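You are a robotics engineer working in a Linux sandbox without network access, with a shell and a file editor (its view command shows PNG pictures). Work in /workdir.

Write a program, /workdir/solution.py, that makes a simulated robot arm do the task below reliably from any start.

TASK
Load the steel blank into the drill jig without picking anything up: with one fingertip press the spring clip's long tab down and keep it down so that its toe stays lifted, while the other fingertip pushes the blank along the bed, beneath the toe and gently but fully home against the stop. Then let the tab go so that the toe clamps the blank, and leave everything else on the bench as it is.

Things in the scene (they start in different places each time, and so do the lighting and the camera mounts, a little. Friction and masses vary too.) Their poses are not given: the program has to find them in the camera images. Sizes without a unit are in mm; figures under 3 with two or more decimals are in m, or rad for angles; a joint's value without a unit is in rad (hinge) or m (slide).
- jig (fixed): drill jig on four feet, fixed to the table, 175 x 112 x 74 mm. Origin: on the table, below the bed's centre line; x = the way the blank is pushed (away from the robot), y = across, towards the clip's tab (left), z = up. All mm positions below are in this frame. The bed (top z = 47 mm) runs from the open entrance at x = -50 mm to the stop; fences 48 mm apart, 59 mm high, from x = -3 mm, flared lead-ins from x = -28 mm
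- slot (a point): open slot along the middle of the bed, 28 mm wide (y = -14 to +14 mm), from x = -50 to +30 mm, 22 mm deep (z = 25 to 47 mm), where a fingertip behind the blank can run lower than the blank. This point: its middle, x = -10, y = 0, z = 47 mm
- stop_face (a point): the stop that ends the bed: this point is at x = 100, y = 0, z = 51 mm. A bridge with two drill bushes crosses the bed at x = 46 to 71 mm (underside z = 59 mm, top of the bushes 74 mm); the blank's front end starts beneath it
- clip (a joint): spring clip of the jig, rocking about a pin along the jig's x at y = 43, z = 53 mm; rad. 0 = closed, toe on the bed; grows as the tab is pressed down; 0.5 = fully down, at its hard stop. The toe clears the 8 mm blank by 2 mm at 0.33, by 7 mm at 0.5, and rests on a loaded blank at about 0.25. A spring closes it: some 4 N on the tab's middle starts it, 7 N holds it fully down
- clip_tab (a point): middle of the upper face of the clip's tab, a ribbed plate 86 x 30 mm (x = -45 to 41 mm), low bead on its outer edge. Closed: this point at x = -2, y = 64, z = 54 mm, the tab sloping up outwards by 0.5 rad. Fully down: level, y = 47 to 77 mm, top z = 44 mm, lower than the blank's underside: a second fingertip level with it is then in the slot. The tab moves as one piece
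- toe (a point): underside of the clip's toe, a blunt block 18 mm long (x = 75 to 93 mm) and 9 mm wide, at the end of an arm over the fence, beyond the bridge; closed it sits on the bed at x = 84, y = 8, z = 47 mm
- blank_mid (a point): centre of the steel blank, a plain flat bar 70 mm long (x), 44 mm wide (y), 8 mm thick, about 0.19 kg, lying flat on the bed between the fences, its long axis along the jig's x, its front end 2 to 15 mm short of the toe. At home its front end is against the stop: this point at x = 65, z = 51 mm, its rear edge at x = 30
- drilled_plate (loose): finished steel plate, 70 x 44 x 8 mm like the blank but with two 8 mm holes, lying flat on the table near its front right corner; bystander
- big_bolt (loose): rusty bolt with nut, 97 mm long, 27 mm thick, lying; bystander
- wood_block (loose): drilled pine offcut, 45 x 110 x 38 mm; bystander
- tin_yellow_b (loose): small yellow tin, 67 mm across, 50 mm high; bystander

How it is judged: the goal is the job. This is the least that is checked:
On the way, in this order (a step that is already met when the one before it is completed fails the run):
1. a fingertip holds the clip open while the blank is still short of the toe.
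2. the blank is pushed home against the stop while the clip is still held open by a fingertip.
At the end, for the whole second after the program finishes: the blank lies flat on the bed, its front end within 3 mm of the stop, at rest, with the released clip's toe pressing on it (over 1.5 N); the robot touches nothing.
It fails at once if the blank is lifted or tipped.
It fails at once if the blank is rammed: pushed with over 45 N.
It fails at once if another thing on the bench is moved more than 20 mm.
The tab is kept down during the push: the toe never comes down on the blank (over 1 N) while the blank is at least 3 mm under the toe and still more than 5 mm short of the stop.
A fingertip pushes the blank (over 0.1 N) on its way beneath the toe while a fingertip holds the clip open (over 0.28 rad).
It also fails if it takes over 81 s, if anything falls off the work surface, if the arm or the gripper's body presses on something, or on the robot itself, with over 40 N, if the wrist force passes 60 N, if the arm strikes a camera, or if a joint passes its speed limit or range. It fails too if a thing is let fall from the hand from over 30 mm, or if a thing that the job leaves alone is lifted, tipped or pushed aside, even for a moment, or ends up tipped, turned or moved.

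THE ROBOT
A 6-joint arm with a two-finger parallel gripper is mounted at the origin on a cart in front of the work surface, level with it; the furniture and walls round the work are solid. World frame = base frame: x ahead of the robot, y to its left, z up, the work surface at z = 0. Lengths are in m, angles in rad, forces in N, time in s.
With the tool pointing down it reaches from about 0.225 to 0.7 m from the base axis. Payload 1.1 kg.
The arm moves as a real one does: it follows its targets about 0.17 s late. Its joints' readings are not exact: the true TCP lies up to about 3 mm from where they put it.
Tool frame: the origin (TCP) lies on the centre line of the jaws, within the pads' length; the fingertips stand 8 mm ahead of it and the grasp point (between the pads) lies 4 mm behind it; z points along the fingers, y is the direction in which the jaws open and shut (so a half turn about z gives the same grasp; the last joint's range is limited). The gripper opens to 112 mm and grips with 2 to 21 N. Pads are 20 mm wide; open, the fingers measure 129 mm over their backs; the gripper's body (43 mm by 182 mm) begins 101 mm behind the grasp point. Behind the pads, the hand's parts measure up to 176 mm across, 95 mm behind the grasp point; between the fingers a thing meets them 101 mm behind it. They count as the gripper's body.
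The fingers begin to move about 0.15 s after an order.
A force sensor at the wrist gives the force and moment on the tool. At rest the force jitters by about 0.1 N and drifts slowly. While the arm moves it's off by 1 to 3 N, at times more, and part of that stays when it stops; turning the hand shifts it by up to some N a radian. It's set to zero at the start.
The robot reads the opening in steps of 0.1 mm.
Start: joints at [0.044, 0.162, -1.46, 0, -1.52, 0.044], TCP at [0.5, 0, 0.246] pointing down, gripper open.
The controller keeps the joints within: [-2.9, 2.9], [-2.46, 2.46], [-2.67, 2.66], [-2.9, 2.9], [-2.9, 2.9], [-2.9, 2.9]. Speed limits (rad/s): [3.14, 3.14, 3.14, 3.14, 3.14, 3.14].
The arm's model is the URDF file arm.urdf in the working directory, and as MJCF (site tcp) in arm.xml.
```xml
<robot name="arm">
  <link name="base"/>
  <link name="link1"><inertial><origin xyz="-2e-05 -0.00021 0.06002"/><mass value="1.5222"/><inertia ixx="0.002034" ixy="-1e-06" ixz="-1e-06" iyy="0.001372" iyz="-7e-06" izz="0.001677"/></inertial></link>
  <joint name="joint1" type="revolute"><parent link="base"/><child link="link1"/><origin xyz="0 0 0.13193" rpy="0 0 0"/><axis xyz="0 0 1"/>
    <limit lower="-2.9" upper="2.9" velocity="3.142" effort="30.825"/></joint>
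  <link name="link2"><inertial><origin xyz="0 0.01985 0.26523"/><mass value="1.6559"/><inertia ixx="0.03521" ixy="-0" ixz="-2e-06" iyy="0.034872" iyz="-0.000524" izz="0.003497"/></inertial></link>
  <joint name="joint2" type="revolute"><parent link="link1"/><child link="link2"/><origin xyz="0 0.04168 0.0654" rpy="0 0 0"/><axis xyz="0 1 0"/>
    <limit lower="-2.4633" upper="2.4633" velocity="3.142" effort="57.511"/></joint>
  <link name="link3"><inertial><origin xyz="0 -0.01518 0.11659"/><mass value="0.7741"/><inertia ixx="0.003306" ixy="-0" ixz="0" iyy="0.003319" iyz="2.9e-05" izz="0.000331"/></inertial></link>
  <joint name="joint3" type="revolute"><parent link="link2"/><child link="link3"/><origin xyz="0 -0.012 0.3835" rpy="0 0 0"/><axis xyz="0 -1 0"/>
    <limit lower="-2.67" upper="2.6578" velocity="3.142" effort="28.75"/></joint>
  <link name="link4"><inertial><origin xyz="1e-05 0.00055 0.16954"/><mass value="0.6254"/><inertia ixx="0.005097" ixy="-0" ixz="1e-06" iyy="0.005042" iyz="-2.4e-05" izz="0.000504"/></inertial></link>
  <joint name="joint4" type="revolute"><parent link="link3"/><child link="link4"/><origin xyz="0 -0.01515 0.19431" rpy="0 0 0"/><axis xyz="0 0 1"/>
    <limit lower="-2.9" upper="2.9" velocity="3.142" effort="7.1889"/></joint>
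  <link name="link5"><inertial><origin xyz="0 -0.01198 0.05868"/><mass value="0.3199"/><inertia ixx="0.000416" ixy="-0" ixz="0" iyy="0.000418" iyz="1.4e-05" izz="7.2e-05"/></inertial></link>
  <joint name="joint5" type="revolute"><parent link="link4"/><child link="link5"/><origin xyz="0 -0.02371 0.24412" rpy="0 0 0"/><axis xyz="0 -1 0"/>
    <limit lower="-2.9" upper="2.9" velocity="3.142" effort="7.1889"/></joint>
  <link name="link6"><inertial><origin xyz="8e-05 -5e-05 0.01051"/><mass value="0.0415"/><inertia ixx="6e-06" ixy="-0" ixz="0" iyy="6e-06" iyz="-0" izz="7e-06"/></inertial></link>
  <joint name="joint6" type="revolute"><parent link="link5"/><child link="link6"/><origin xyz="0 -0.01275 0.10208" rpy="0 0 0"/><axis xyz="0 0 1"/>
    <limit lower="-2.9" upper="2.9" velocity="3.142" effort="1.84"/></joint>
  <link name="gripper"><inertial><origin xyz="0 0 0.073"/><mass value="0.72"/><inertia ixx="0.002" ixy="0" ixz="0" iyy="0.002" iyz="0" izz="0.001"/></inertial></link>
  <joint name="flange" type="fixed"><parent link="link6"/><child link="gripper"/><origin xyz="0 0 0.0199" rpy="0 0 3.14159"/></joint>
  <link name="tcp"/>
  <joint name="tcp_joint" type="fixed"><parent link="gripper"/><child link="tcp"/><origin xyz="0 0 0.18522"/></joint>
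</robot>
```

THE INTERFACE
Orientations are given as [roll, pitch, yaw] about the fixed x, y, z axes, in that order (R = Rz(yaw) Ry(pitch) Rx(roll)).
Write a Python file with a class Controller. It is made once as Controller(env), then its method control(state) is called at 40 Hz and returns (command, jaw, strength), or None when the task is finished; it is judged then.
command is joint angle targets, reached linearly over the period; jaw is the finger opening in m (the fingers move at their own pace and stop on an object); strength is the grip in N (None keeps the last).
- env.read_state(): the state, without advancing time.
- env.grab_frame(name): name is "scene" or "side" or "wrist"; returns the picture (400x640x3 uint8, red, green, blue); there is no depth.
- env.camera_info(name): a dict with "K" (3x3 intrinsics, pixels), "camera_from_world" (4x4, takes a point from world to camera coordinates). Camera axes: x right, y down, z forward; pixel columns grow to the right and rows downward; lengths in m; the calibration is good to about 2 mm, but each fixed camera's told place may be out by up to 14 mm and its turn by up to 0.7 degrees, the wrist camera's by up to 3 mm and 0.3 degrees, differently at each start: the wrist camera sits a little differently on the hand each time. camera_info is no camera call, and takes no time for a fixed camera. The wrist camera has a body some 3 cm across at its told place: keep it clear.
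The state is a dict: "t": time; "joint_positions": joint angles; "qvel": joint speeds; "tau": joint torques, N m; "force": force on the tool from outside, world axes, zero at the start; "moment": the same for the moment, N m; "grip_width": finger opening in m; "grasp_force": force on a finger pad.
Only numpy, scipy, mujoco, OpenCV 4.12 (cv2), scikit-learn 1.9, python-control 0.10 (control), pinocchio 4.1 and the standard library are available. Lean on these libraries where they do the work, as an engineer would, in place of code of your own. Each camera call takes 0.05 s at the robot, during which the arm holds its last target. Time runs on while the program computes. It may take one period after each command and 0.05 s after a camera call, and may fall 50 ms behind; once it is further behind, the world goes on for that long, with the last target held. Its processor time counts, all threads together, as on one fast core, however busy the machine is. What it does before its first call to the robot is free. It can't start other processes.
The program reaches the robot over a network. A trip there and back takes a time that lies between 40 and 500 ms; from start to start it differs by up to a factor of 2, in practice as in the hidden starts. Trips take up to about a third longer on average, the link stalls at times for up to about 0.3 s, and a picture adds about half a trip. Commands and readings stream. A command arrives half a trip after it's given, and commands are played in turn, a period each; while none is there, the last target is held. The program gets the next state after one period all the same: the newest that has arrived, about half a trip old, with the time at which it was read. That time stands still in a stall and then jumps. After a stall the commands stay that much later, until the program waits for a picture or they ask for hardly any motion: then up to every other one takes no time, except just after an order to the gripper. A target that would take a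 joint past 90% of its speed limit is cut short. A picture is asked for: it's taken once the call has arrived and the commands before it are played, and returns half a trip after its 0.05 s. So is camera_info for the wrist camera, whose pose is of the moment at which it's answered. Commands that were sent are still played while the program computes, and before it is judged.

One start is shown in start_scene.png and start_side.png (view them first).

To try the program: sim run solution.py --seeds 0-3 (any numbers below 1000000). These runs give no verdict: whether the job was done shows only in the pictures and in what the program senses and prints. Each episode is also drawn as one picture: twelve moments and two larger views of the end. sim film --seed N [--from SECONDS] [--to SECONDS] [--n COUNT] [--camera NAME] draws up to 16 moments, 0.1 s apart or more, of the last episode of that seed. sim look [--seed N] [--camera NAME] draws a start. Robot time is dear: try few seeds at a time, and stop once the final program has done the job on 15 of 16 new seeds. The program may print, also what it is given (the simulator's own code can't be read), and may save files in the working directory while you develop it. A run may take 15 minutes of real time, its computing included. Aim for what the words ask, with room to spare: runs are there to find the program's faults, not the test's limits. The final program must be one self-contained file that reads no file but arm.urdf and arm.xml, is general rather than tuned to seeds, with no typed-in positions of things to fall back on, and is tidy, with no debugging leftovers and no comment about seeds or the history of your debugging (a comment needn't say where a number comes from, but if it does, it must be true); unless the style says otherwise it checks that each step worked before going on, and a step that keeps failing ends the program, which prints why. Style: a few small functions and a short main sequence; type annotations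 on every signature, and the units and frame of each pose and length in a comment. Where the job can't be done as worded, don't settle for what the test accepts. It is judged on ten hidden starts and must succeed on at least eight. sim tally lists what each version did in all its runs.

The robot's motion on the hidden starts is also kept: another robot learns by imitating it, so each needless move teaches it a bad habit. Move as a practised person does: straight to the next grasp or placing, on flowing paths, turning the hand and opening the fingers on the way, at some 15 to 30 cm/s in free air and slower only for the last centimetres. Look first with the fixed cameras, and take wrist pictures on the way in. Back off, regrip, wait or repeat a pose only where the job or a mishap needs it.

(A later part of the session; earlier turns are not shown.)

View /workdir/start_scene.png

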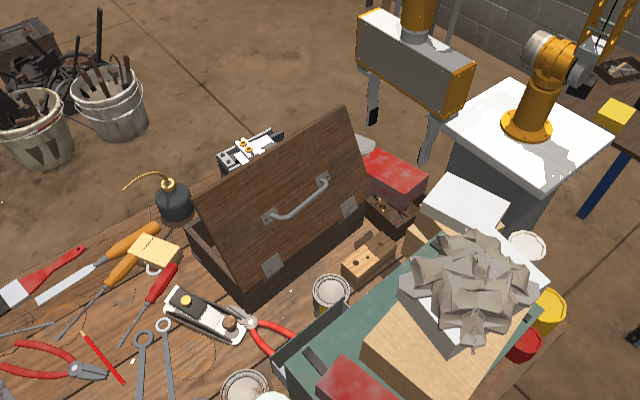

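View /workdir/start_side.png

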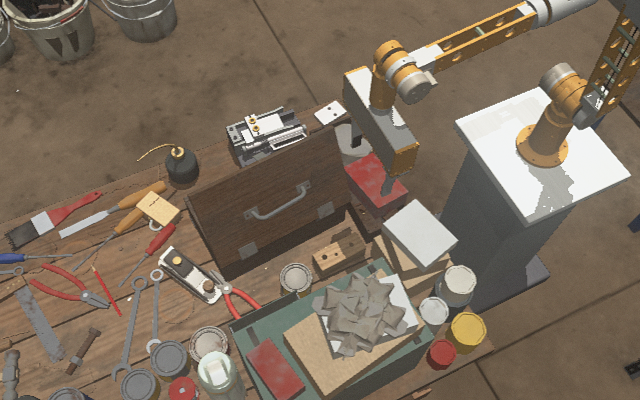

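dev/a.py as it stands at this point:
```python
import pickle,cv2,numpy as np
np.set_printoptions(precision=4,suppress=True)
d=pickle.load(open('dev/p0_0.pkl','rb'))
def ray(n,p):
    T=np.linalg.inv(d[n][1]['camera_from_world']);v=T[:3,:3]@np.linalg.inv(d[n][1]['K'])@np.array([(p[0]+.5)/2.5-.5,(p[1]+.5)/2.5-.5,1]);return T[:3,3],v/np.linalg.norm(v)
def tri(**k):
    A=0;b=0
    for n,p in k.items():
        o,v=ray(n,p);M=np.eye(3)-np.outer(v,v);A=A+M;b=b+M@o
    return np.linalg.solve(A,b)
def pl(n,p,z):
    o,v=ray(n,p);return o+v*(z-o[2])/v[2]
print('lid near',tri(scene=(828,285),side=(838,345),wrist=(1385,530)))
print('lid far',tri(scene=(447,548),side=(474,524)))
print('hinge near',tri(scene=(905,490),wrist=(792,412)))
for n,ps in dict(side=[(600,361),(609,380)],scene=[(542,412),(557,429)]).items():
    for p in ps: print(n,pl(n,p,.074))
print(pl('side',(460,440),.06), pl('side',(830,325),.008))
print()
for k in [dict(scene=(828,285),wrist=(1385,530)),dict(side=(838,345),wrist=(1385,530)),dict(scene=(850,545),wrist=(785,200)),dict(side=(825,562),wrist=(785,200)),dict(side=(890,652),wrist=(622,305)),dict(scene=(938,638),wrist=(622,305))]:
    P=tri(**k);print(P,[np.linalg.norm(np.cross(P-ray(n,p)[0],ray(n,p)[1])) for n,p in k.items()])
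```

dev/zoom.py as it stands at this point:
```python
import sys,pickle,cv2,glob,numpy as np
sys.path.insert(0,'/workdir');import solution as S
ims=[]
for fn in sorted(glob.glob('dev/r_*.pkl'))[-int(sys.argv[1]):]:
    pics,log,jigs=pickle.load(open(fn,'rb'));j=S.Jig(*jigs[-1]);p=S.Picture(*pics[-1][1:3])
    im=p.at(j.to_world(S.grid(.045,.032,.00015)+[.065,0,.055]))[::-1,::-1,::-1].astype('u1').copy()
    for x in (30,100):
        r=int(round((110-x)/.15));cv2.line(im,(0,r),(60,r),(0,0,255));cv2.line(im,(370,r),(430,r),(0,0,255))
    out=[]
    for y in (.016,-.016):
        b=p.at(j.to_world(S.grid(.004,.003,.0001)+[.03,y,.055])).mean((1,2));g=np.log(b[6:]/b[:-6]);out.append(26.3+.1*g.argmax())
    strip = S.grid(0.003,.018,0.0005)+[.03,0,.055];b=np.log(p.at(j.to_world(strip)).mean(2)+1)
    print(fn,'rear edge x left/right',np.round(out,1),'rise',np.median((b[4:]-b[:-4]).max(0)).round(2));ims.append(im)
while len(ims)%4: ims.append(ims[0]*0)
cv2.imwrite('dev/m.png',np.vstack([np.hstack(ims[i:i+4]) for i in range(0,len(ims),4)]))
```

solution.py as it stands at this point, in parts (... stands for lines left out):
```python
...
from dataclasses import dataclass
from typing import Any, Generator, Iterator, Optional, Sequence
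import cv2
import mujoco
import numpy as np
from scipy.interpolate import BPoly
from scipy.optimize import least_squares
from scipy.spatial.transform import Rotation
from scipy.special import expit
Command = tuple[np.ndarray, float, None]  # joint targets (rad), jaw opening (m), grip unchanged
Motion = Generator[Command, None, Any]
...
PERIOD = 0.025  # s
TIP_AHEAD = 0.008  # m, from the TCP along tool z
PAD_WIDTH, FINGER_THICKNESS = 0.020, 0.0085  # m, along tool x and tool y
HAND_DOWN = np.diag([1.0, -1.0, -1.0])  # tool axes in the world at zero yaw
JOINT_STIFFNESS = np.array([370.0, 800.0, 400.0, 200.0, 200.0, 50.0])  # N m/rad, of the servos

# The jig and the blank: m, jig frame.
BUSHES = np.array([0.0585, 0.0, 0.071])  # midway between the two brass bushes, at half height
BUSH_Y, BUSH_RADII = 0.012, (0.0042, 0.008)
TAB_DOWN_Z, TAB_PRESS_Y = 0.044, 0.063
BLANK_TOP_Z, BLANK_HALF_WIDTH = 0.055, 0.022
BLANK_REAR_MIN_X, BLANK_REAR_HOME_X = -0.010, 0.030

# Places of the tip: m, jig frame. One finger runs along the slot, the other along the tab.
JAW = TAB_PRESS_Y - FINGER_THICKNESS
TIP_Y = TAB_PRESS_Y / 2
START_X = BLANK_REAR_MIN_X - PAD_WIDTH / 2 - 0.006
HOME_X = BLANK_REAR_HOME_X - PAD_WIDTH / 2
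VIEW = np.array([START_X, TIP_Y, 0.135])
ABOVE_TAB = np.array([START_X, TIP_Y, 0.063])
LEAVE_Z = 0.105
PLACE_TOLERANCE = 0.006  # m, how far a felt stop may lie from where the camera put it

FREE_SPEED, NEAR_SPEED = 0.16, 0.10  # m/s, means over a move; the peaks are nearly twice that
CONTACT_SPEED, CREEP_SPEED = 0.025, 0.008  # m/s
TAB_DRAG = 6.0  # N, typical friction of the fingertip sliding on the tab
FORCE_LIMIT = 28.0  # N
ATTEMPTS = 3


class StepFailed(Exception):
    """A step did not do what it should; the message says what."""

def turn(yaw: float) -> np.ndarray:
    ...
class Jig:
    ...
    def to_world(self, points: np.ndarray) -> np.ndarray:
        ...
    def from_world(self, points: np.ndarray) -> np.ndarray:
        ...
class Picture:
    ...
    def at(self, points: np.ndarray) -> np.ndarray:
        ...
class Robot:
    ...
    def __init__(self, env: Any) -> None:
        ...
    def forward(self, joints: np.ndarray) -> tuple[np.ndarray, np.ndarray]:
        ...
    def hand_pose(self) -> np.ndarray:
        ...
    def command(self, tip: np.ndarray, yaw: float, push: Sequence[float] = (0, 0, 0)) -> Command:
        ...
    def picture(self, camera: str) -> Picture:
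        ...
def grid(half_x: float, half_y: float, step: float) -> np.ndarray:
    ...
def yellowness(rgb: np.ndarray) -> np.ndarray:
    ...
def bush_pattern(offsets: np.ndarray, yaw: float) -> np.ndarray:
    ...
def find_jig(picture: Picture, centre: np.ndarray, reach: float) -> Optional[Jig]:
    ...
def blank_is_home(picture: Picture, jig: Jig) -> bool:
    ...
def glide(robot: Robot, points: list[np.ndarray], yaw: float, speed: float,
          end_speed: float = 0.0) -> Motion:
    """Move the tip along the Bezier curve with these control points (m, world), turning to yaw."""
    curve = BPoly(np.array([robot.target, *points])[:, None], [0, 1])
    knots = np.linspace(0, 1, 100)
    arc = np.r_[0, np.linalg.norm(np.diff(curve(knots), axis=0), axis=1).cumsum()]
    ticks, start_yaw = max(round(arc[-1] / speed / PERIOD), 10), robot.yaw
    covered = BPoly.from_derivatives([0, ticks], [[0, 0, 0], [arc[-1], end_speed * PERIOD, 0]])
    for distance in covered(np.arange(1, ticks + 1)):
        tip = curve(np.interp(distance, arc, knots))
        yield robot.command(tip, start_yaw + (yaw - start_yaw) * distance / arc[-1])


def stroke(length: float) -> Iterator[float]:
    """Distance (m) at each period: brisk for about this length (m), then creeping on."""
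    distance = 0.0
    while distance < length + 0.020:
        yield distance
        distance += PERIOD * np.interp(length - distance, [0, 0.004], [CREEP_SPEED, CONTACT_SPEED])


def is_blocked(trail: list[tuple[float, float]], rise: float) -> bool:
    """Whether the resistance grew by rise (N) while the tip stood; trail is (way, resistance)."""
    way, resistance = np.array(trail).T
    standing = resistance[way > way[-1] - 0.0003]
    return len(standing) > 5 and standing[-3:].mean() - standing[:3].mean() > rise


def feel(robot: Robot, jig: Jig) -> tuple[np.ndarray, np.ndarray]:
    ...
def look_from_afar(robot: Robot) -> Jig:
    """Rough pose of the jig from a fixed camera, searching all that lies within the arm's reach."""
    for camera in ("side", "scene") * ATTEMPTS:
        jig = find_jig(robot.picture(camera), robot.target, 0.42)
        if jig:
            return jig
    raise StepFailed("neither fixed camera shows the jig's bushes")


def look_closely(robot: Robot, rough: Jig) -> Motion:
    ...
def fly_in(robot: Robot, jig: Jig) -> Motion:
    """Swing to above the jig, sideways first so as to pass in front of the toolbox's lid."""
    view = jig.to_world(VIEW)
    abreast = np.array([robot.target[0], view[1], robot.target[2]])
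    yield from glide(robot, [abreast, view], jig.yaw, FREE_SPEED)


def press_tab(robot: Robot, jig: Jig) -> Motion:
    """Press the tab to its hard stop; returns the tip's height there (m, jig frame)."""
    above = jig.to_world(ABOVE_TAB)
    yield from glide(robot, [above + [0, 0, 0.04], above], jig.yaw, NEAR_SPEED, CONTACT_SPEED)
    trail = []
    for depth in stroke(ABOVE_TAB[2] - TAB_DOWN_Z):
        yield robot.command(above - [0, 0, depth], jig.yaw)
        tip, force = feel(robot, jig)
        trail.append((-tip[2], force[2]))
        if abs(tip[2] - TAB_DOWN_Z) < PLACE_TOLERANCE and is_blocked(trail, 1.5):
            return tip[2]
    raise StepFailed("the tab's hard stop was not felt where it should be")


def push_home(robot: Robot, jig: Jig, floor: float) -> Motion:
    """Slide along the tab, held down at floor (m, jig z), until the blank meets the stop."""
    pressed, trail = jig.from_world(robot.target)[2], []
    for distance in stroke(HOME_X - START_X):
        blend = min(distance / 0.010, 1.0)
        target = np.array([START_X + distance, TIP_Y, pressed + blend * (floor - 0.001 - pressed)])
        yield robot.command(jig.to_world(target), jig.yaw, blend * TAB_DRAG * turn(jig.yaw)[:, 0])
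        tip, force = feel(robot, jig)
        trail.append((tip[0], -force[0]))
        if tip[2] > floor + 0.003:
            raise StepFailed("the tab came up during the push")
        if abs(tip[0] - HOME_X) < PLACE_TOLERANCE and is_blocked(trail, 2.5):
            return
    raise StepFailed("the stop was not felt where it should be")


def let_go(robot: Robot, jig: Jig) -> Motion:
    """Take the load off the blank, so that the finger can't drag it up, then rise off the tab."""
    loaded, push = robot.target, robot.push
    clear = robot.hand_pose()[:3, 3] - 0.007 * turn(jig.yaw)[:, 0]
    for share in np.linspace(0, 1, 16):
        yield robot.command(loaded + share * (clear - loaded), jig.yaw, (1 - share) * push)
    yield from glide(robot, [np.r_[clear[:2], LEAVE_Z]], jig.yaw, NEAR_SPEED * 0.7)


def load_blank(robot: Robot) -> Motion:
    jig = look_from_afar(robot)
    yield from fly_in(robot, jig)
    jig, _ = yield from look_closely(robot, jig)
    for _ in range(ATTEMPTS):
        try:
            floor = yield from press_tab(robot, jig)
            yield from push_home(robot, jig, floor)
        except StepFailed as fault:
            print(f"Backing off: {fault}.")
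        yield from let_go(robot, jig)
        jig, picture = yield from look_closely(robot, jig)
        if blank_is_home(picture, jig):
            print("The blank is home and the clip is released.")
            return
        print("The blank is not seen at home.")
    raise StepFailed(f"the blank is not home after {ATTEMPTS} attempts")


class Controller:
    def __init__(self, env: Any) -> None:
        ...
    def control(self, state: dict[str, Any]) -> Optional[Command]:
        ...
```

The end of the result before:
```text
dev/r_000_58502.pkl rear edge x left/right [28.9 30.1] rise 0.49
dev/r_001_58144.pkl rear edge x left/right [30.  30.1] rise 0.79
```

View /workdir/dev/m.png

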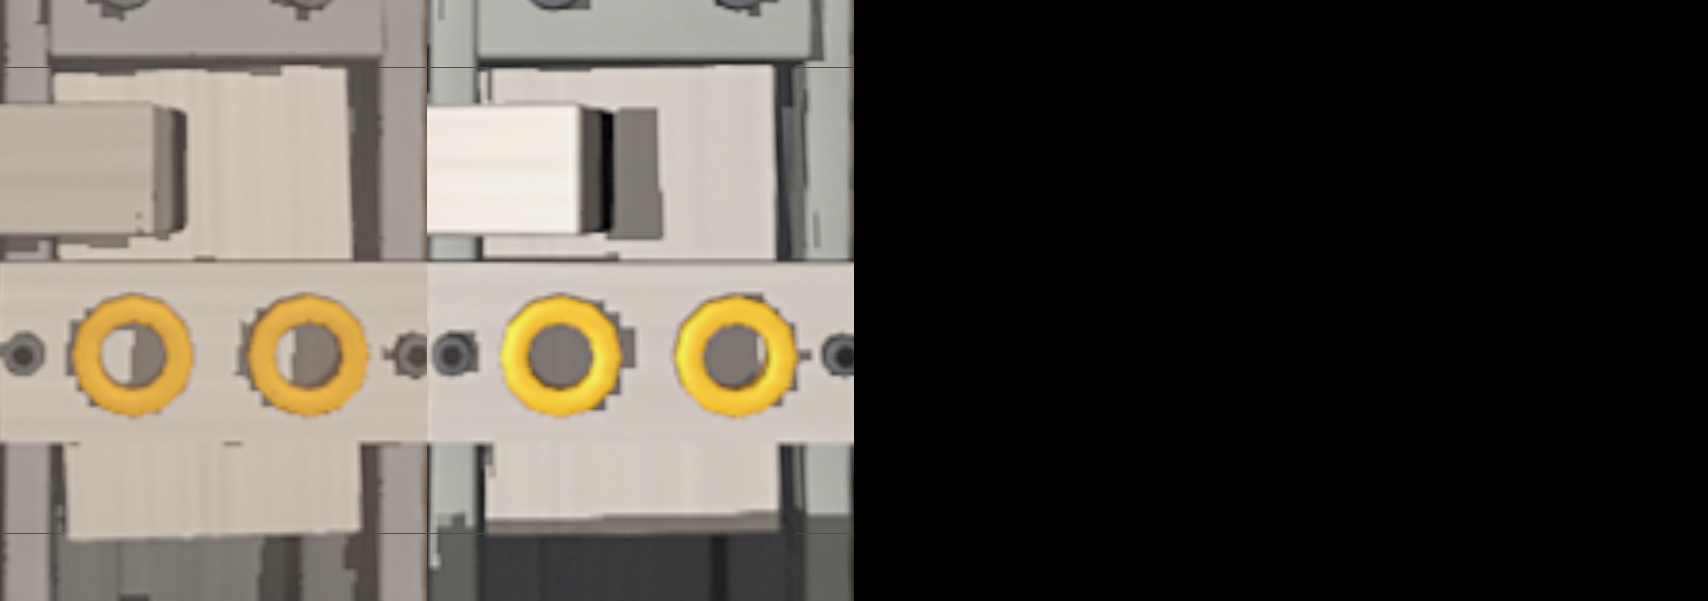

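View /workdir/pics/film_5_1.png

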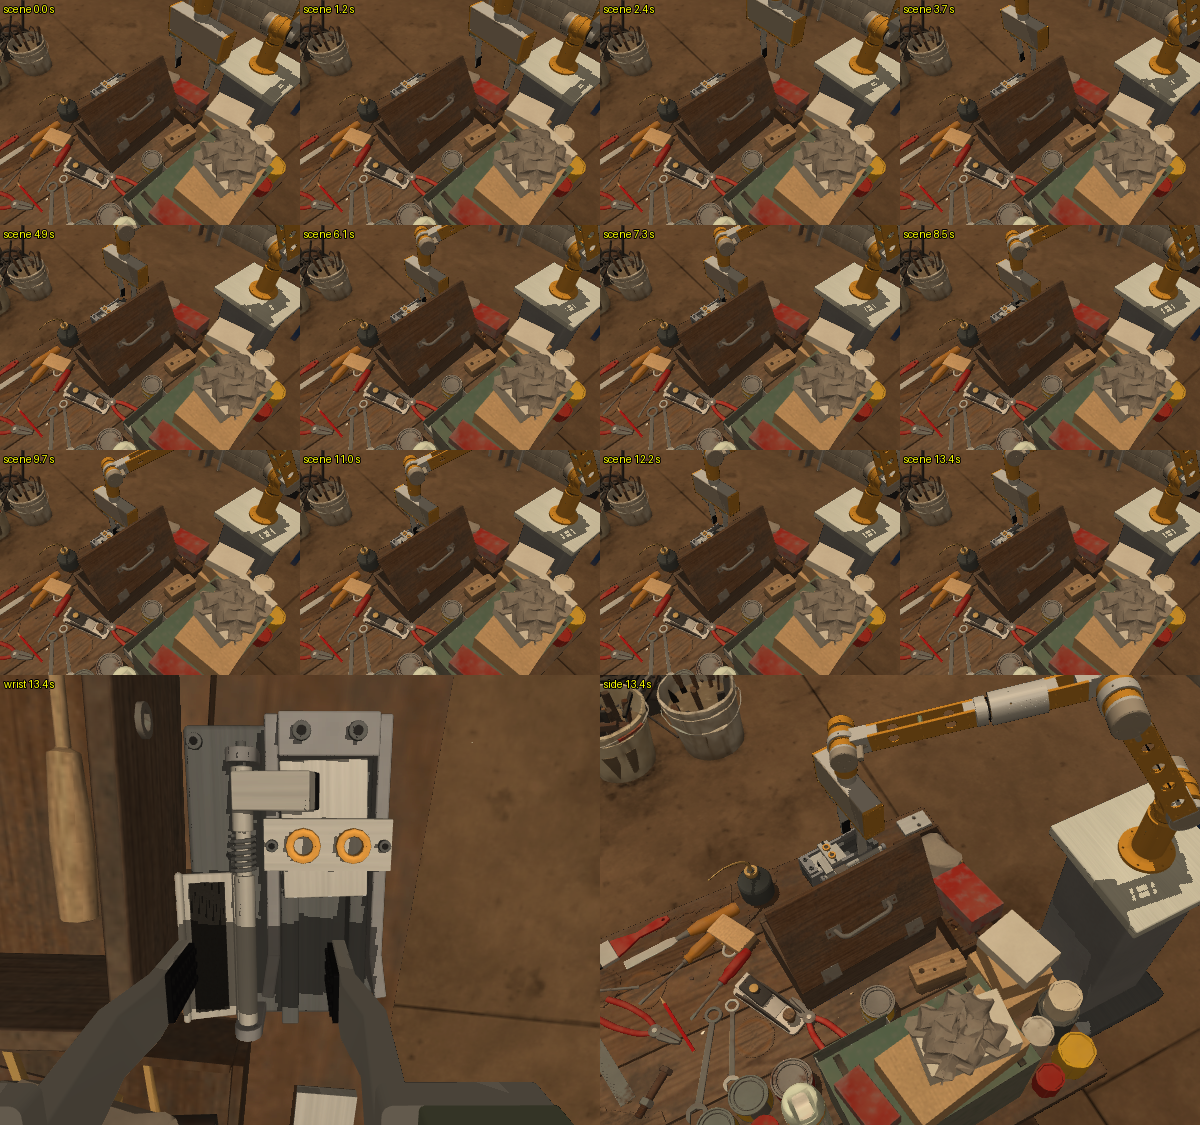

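```bash
cd /workdir; python - <<'E'
s=open('solution.py').read()
def R(a,b):
    global s
    assert s.count(a)==1,a
    s=s.replace(a,b)
R("TAB_PRESS_Y = 0.044, 0.063","TAB_PRESS_Y = 0.044, 0.0625")
R("TIP_Y = TAB_PRESS_Y / 2\n","TIP_Y = TAB_PRESS_Y / 2 + 0.002  # the tab's friction draws the soft arm about 2 mm inwards\n")
R("0.025, 0.008  # m/s","0.025, 0.006  # m/s")
R("length + 0.020","length + 0.025")
R("[abreast, view]","[abreast, abreast, view]")
R("""    \"\"\"Move the tip along the Bezier curve with these control points (m, world), turning to yaw.\"\"\"
""","""    \"\"\"Move the tip along a Bezier curve (points: m, world; speeds: m/s), turning to yaw (rad).

    Any push left from a contact fades out on the way.
    \"\"\"
""")
R("""        yield robot.command(tip, start_yaw + (yaw - start_yaw) * distance / arc[-1])
""","""        heading = start_yaw + (yaw - start_yaw) * distance / arc[-1]
        yield robot.command(tip, heading, 0.85 * robot.push)
""")
a=s.index("def let_go");b=s.index("def load_blank")
s=s[:a]+'''def let_go(robot: Robot, jig: Jig) -> Motion:
    """Slide back off the blank, so that the finger can't drag it up, then rise off the tab."""
    back = -turn(jig.yaw)[:, 0]  # world
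    loaded, push = robot.target, robot.push
    clear = robot.hand_pose()[:3, 3] + 0.006 * back  # m, world
    for share in np.linspace(0, 1, 20):
        yield robot.command(loaded + share * (clear - loaded), jig.yaw,
                            push + share * (TAB_DRAG * back - push))
    yield from glide(robot, [np.r_[clear[:2], LEAVE_Z]], jig.yaw, LEAVE_SPEED)


'''+s[b:]
R("FREE_SPEED, NEAR_SPEED = 0.16, 0.10  # m/s, means over a move; the peaks are nearly twice that","FREE_SPEED, NEAR_SPEED, LEAVE_SPEED = 0.16, 0.10, 0.08  # m/s, means; peaks are nearly twice that")
R("Rough pose of the jig from a fixed camera, searching all that lies within the arm's reach.","Rough pose of the jig from a fixed camera, searching the bench round about the hand.")
R("    view = jig.to_world(VIEW)\n","    view = jig.to_world(VIEW)  # m, world\n")
R("    above = jig.to_world(ABOVE_TAB)\n","    above = jig.to_world(ABOVE_TAB)  # m, world\n")
R("jig.from_world(robot.target)[2], []\n","jig.from_world(robot.target)[2], []  # pressed: m, jig z of the last target\n")
R('''    """Whether the resistance grew by rise (N) while the tip stood; trail is (way, resistance)."""''','''    """Whether resistance grew by rise (N) while the tip stood; trail holds (way m, force N)."""''')
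R("def load_blank(robot: Robot) -> Motion:\n",'def load_blank(robot: Robot) -> Motion:\n    """The main sequence."""\n')
open('solution.py','w').write(s)
E
cat solution.py dev/tail.py > dev/logged.py; sim run dev/logged.py --seeds 3-6 | grep -v drawn; python dev/plot.py 4; python dev/zoom.py 4
```

View /workdir/dev/plot.png

View /workdir/dev/m.png

```text
seed 3: ran (13.86 s, 0.07 s of it while the program computed)
  peaks (forces smoothed over 0.04 s; joint_speed as a share of its limit): {'wrist_N': 23.55, 'joint_speed': 0.18}
  printed:
    The blank is home and the clip is released.
    /workdir/dev/r_002_53991.pkl
seed 4: ran (14.35 s, 0.07 s of it while the program computed)
  peaks (forces smoothed over 0.04 s; joint_speed as a share of its limit): {'wrist_N': 19.53, 'joint_speed': 0.18}
  printed:
    The blank is home and the clip is released.
    /workdir/dev/r_004_63923.pkl
seed 5: ran (14.6 s, 0.07 s of it while the program computed)
  peaks (forces smoothed over 0.04 s; joint_speed as a share of its limit): {'wrist_N': 20.26, 'joint_speed': 0.17}
  printed:
    The blank is home and the clip is released.
    /workdir/dev/r_005_62413.pkl
seed 6: ran (13.72 s, 0.07 s of it while the program computed)
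  peaks (forces smoothed over 0.04 s; joint_speed as a share of its limit): {'wrist_N': 17.55, 'joint_speed': 0.17}
  printed:
    The blank is home and the clip is released.
    /workdir/dev/r_003_59511.pkl
4 run
002_53991 jig [ 542.3 -302.4] 0.05 rough [-2.7 -5.8] last [-1.1 -0. ] stop [19.5 27.3 44.5] y 27.3 32.6 zrng 0.1 Fslide [-10.6   1.4  10.7] Nmin 9.8 Fmax [17.7  4.7 15.4] lift dx -1.9 T 11.8
003_59511 jig [ 593.  -303.6] 0.01 rough [ 2.2 14.5] last [-0.3  2.8] stop [20.3 29.8 45.8] y 29.8 31.3 zrng 0.2 Fslide [-6.5 -0.2  7.8] Nmin 6.7 Fmax [13.5  2.1 15.8] lift dx 0.1 T 11.5
004_63923 jig [ 641.7 -296.8] -0.04 rough [-2.6  2.1] last [-1.3  0.1] stop [17.9 28.7 44.9] y 28.7 31.8 zrng 0.1 Fslide [-6.7  0.5  7.7] Nmin 6.7 Fmax [15.5  3.  14.9] lift dx -0.6 T 11.9
005_62413 jig [ 625.8 -293.1] -0.02 rough [-1.8  4.5] last [0.1 2.7] stop [18.  28.  45.7] y 28.0 30.9 zrng 0.5 Fslide [-6.6 -0.1  7.6] Nmin 7.1 Fmax [15.6  2.4 15.8] lift dx -0.2 T 12.3
dev/r_002_53991.pkl rear edge x left/right [29.7 29.8] rise 0.67
dev/r_003_59511.pkl rear edge x left/right [28.3 29.9] rise 0.74
dev/r_004_63923.pkl rear edge x left/right [29.  30.2] rise 0.98
dev/r_005_62413.pkl rear edge x left/right [28.2 29.9] rise 0.83
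```

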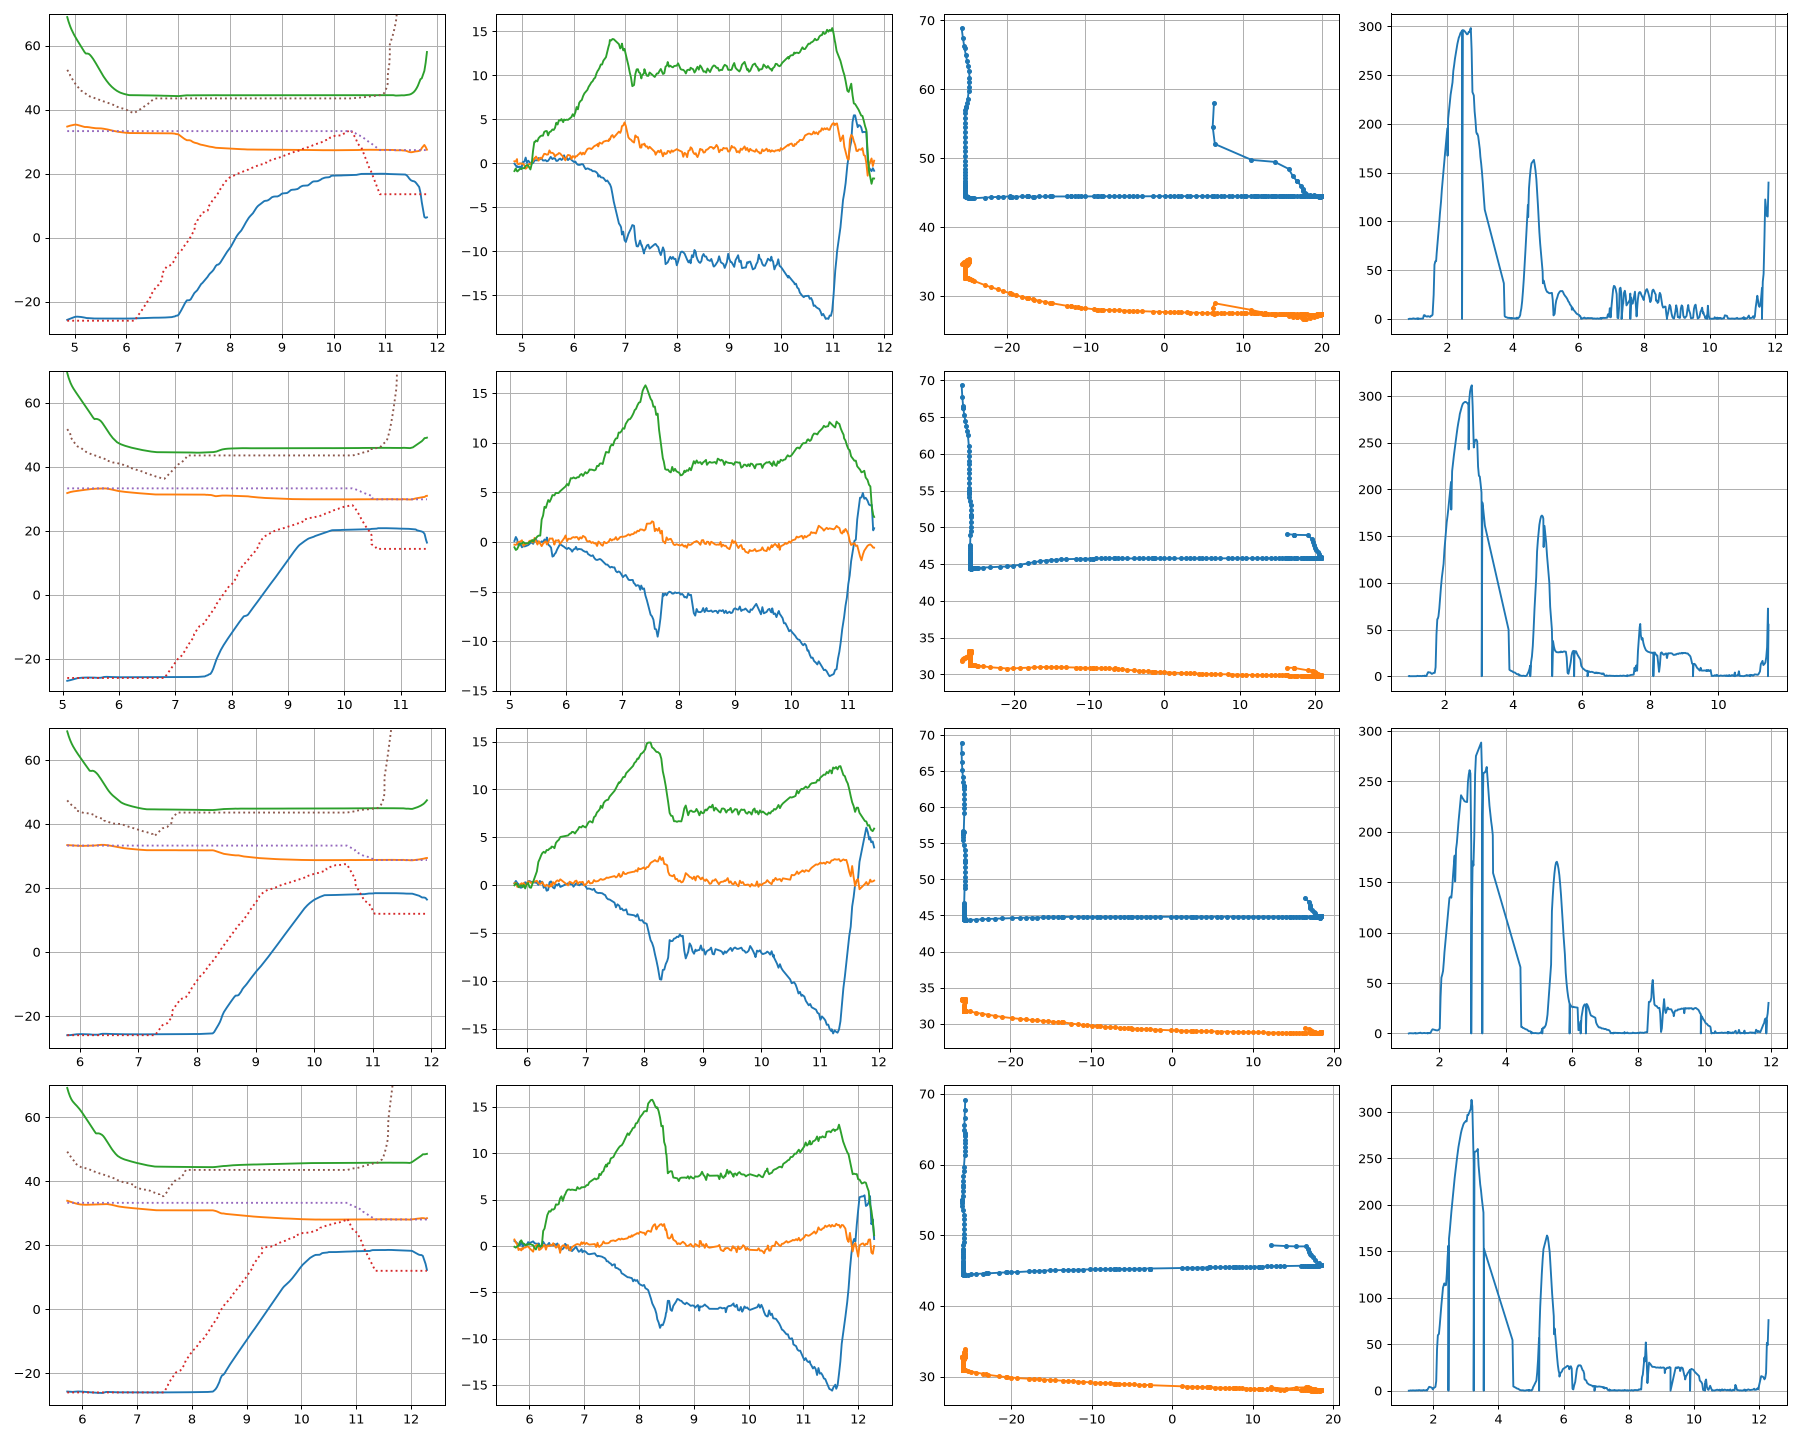

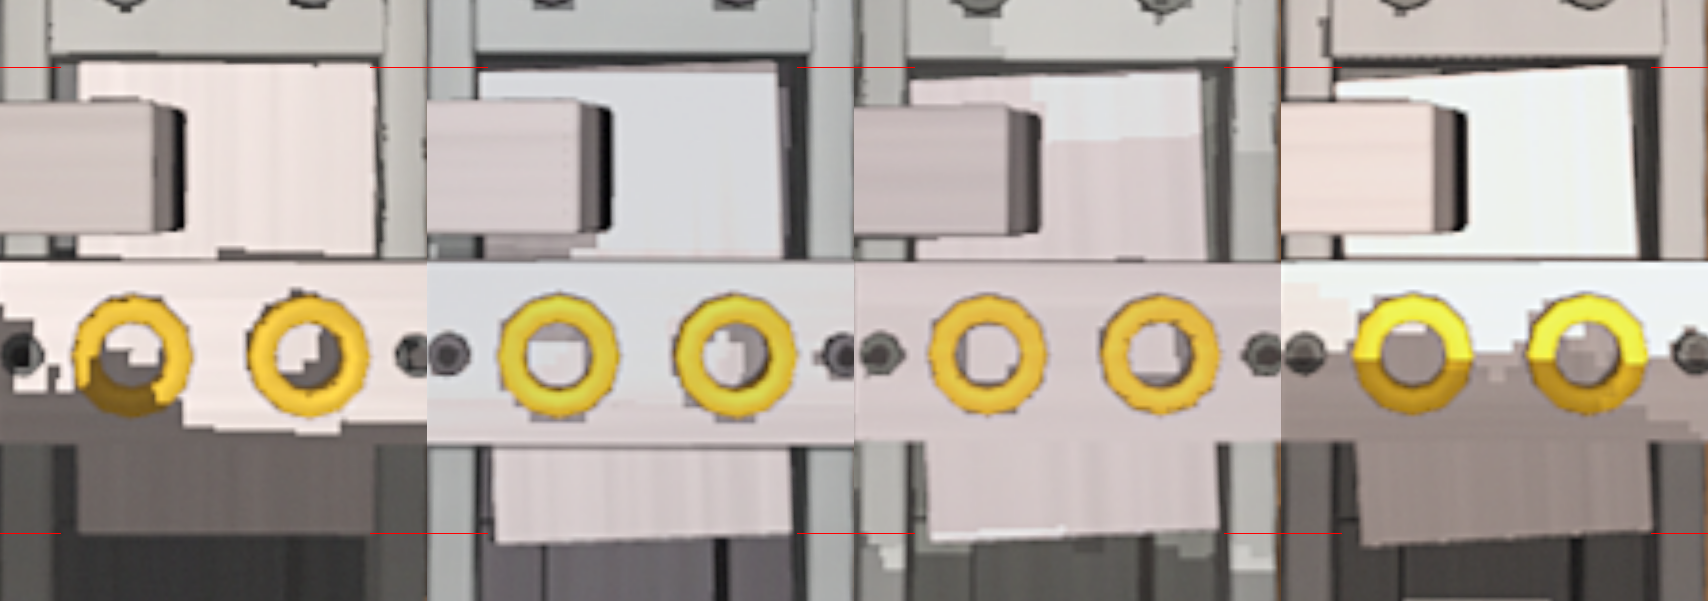

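```bash
cd /workdir; python - <<'E'
s=open('solution.py').read()
def R(a,b):
    global s
    assert s.count(a)==1,a
    s=s.replace(a,b)
R("TIP_Y = TAB_PRESS_Y / 2 + 0.002  # the tab's friction draws the soft arm about 2 mm inwards\n","TIP_Y = TAB_PRESS_Y / 2\n")
R("ABOVE_TAB = np.array([START_X, TIP_Y, 0.063])","ABOVE_TAB = np.array([START_X, TIP_Y + 0.002, 0.063])  # the sinking tab draws the tip inwards")
R("FORCE_LIMIT =","SLIDE_SAG = 0.006  # m, typical give of the arm towards jig -y while it slides under that load\nSTEERING_GAIN = 1.0  # 1/s, low enough for the link's delay\nFORCE_LIMIT =")
a=s.index("def push_home");b=s.index("def let_go")
s=s[:a]+'''def push_home(robot: Robot, jig: Jig, floor: float) -> Motion:
    """Slide along the tab, held down at floor (m, jig z), until the blank meets the stop."""
    pressed = jig.from_world(robot.target)  # m, jig
    sliding = np.array([START_X, TIP_Y + SLIDE_SAG, floor - 0.002])  # m, jig
    trail = []
    for distance in stroke(HOME_X - START_X):
        blend = min(distance / 0.010, 1.0)
        target = pressed + blend * (sliding - pressed) + [distance, 0, 0]
        yield robot.command(jig.to_world(target), jig.yaw, blend * TAB_DRAG * turn(jig.yaw)[:, 0])
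        tip, force = feel(robot, jig)
        sliding[1] += STEERING_GAIN * PERIOD * (TIP_Y - tip[1])  # a sideways drift skews the blank
        trail.append((tip[0], -force[0]))
        if tip[2] > floor + 0.003:
            raise StepFailed("the tab came up during the push")
        if abs(tip[0] - HOME_X) < PLACE_TOLERANCE and is_blocked(trail, 2.5):
            return
    raise StepFailed("the stop was not felt where it should be")


'''+s[b:]
open('solution.py','w').write(s)
E
cat solution.py dev/tail.py > dev/logged.py; sim run dev/logged.py --seeds 3-6 | grep -v drawn; python dev/plot.py 4; python dev/zoom.py 4
```

View /workdir/dev/plot.png

View /workdir/dev/m.png

```text
seed 3: ran (13.3 s, 0.06 s of it while the program computed)
  peaks (forces smoothed over 0.04 s; joint_speed as a share of its limit): {'wrist_N': 21.11, 'joint_speed': 0.18}
  printed:
    The blank is home and the clip is released.
    /workdir/dev/r_006_53991.pkl
seed 4: ran (14.3 s, 0.06 s of it while the program computed)
  peaks (forces smoothed over 0.04 s; joint_speed as a share of its limit): {'wrist_N': 21.65, 'joint_speed': 0.18}
  printed:
    The blank is home and the clip is released.
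    /workdir/dev/r_008_63923.pkl
seed 5: ran (14.37 s, 0.06 s of it while the program computed)
  peaks (forces smoothed over 0.04 s; joint_speed as a share of its limit): {'wrist_N': 19.49, 'joint_speed': 0.17}
  printed:
    The blank is home and the clip is released.
    /workdir/dev/r_007_62413.pkl
seed 6: ran (13.52 s, 0.06 s of it while the program computed)
  peaks (forces smoothed over 0.04 s; joint_speed as a share of its limit): {'wrist_N': 18.33, 'joint_speed': 0.17}
  printed:
    The blank is home and the clip is released.
    /workdir/dev/r_009_59511.pkl
4 run
006_53991 jig [ 542.3 -302.4] 0.05 rough [-2.7 -5.8] last [-0.7  0.1] stop [19.2 31.3 44.6] y 31.3 32.2 zrng 0.0 Fslide [-9.5 -0.  10.3] Nmin 9.8 Fmax [15.6  2.7 14.5] lift dx -1.0 T 11.2
007_62413 jig [ 625.8 -293.1] -0.01 rough [-1.7  4.6] last [-0.1  2.3] stop [18.4 31.6 44.8] y 31.3 32.0 zrng 0.0 Fslide [-6.8 -0.1  8.1] Nmin 7.6 Fmax [14.6  2.8 15.3] lift dx -0.9 T 12.1
008_63923 jig [ 641.8 -296.8] -0.04 rough [-2.6  2.1] last [-1.3 -0.3] stop [18.3 32.4 44.8] y 31.8 33.3 zrng 0.0 Fslide [-7.3  0.2  8.7] Nmin 7.7 Fmax [16.7  4.5 15.3] lift dx -0.6 T 11.9
009_59511 jig [ 593.1 -303.5] 0.0 rough [ 2.1 14.4] last [-0.7  1.7] stop [19.9 32.5 44.8] y 31.3 34.1 zrng 0.4 Fslide [-6.1 -0.1  7.6] Nmin 6.9 Fmax [13.6  3.8 15.6] lift dx -0.1 T 11.3
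dev/r_006_53991.pkl rear edge x left/right [29.2 29.8] rise 0.68
dev/r_007_62413.pkl rear edge x left/right [29.8 30.3] rise 0.82
dev/r_008_63923.pkl rear edge x left/right [30.3 30.8] rise 0.86
dev/r_009_59511.pkl rear edge x left/right [28.2 29.9] rise 0.73
```

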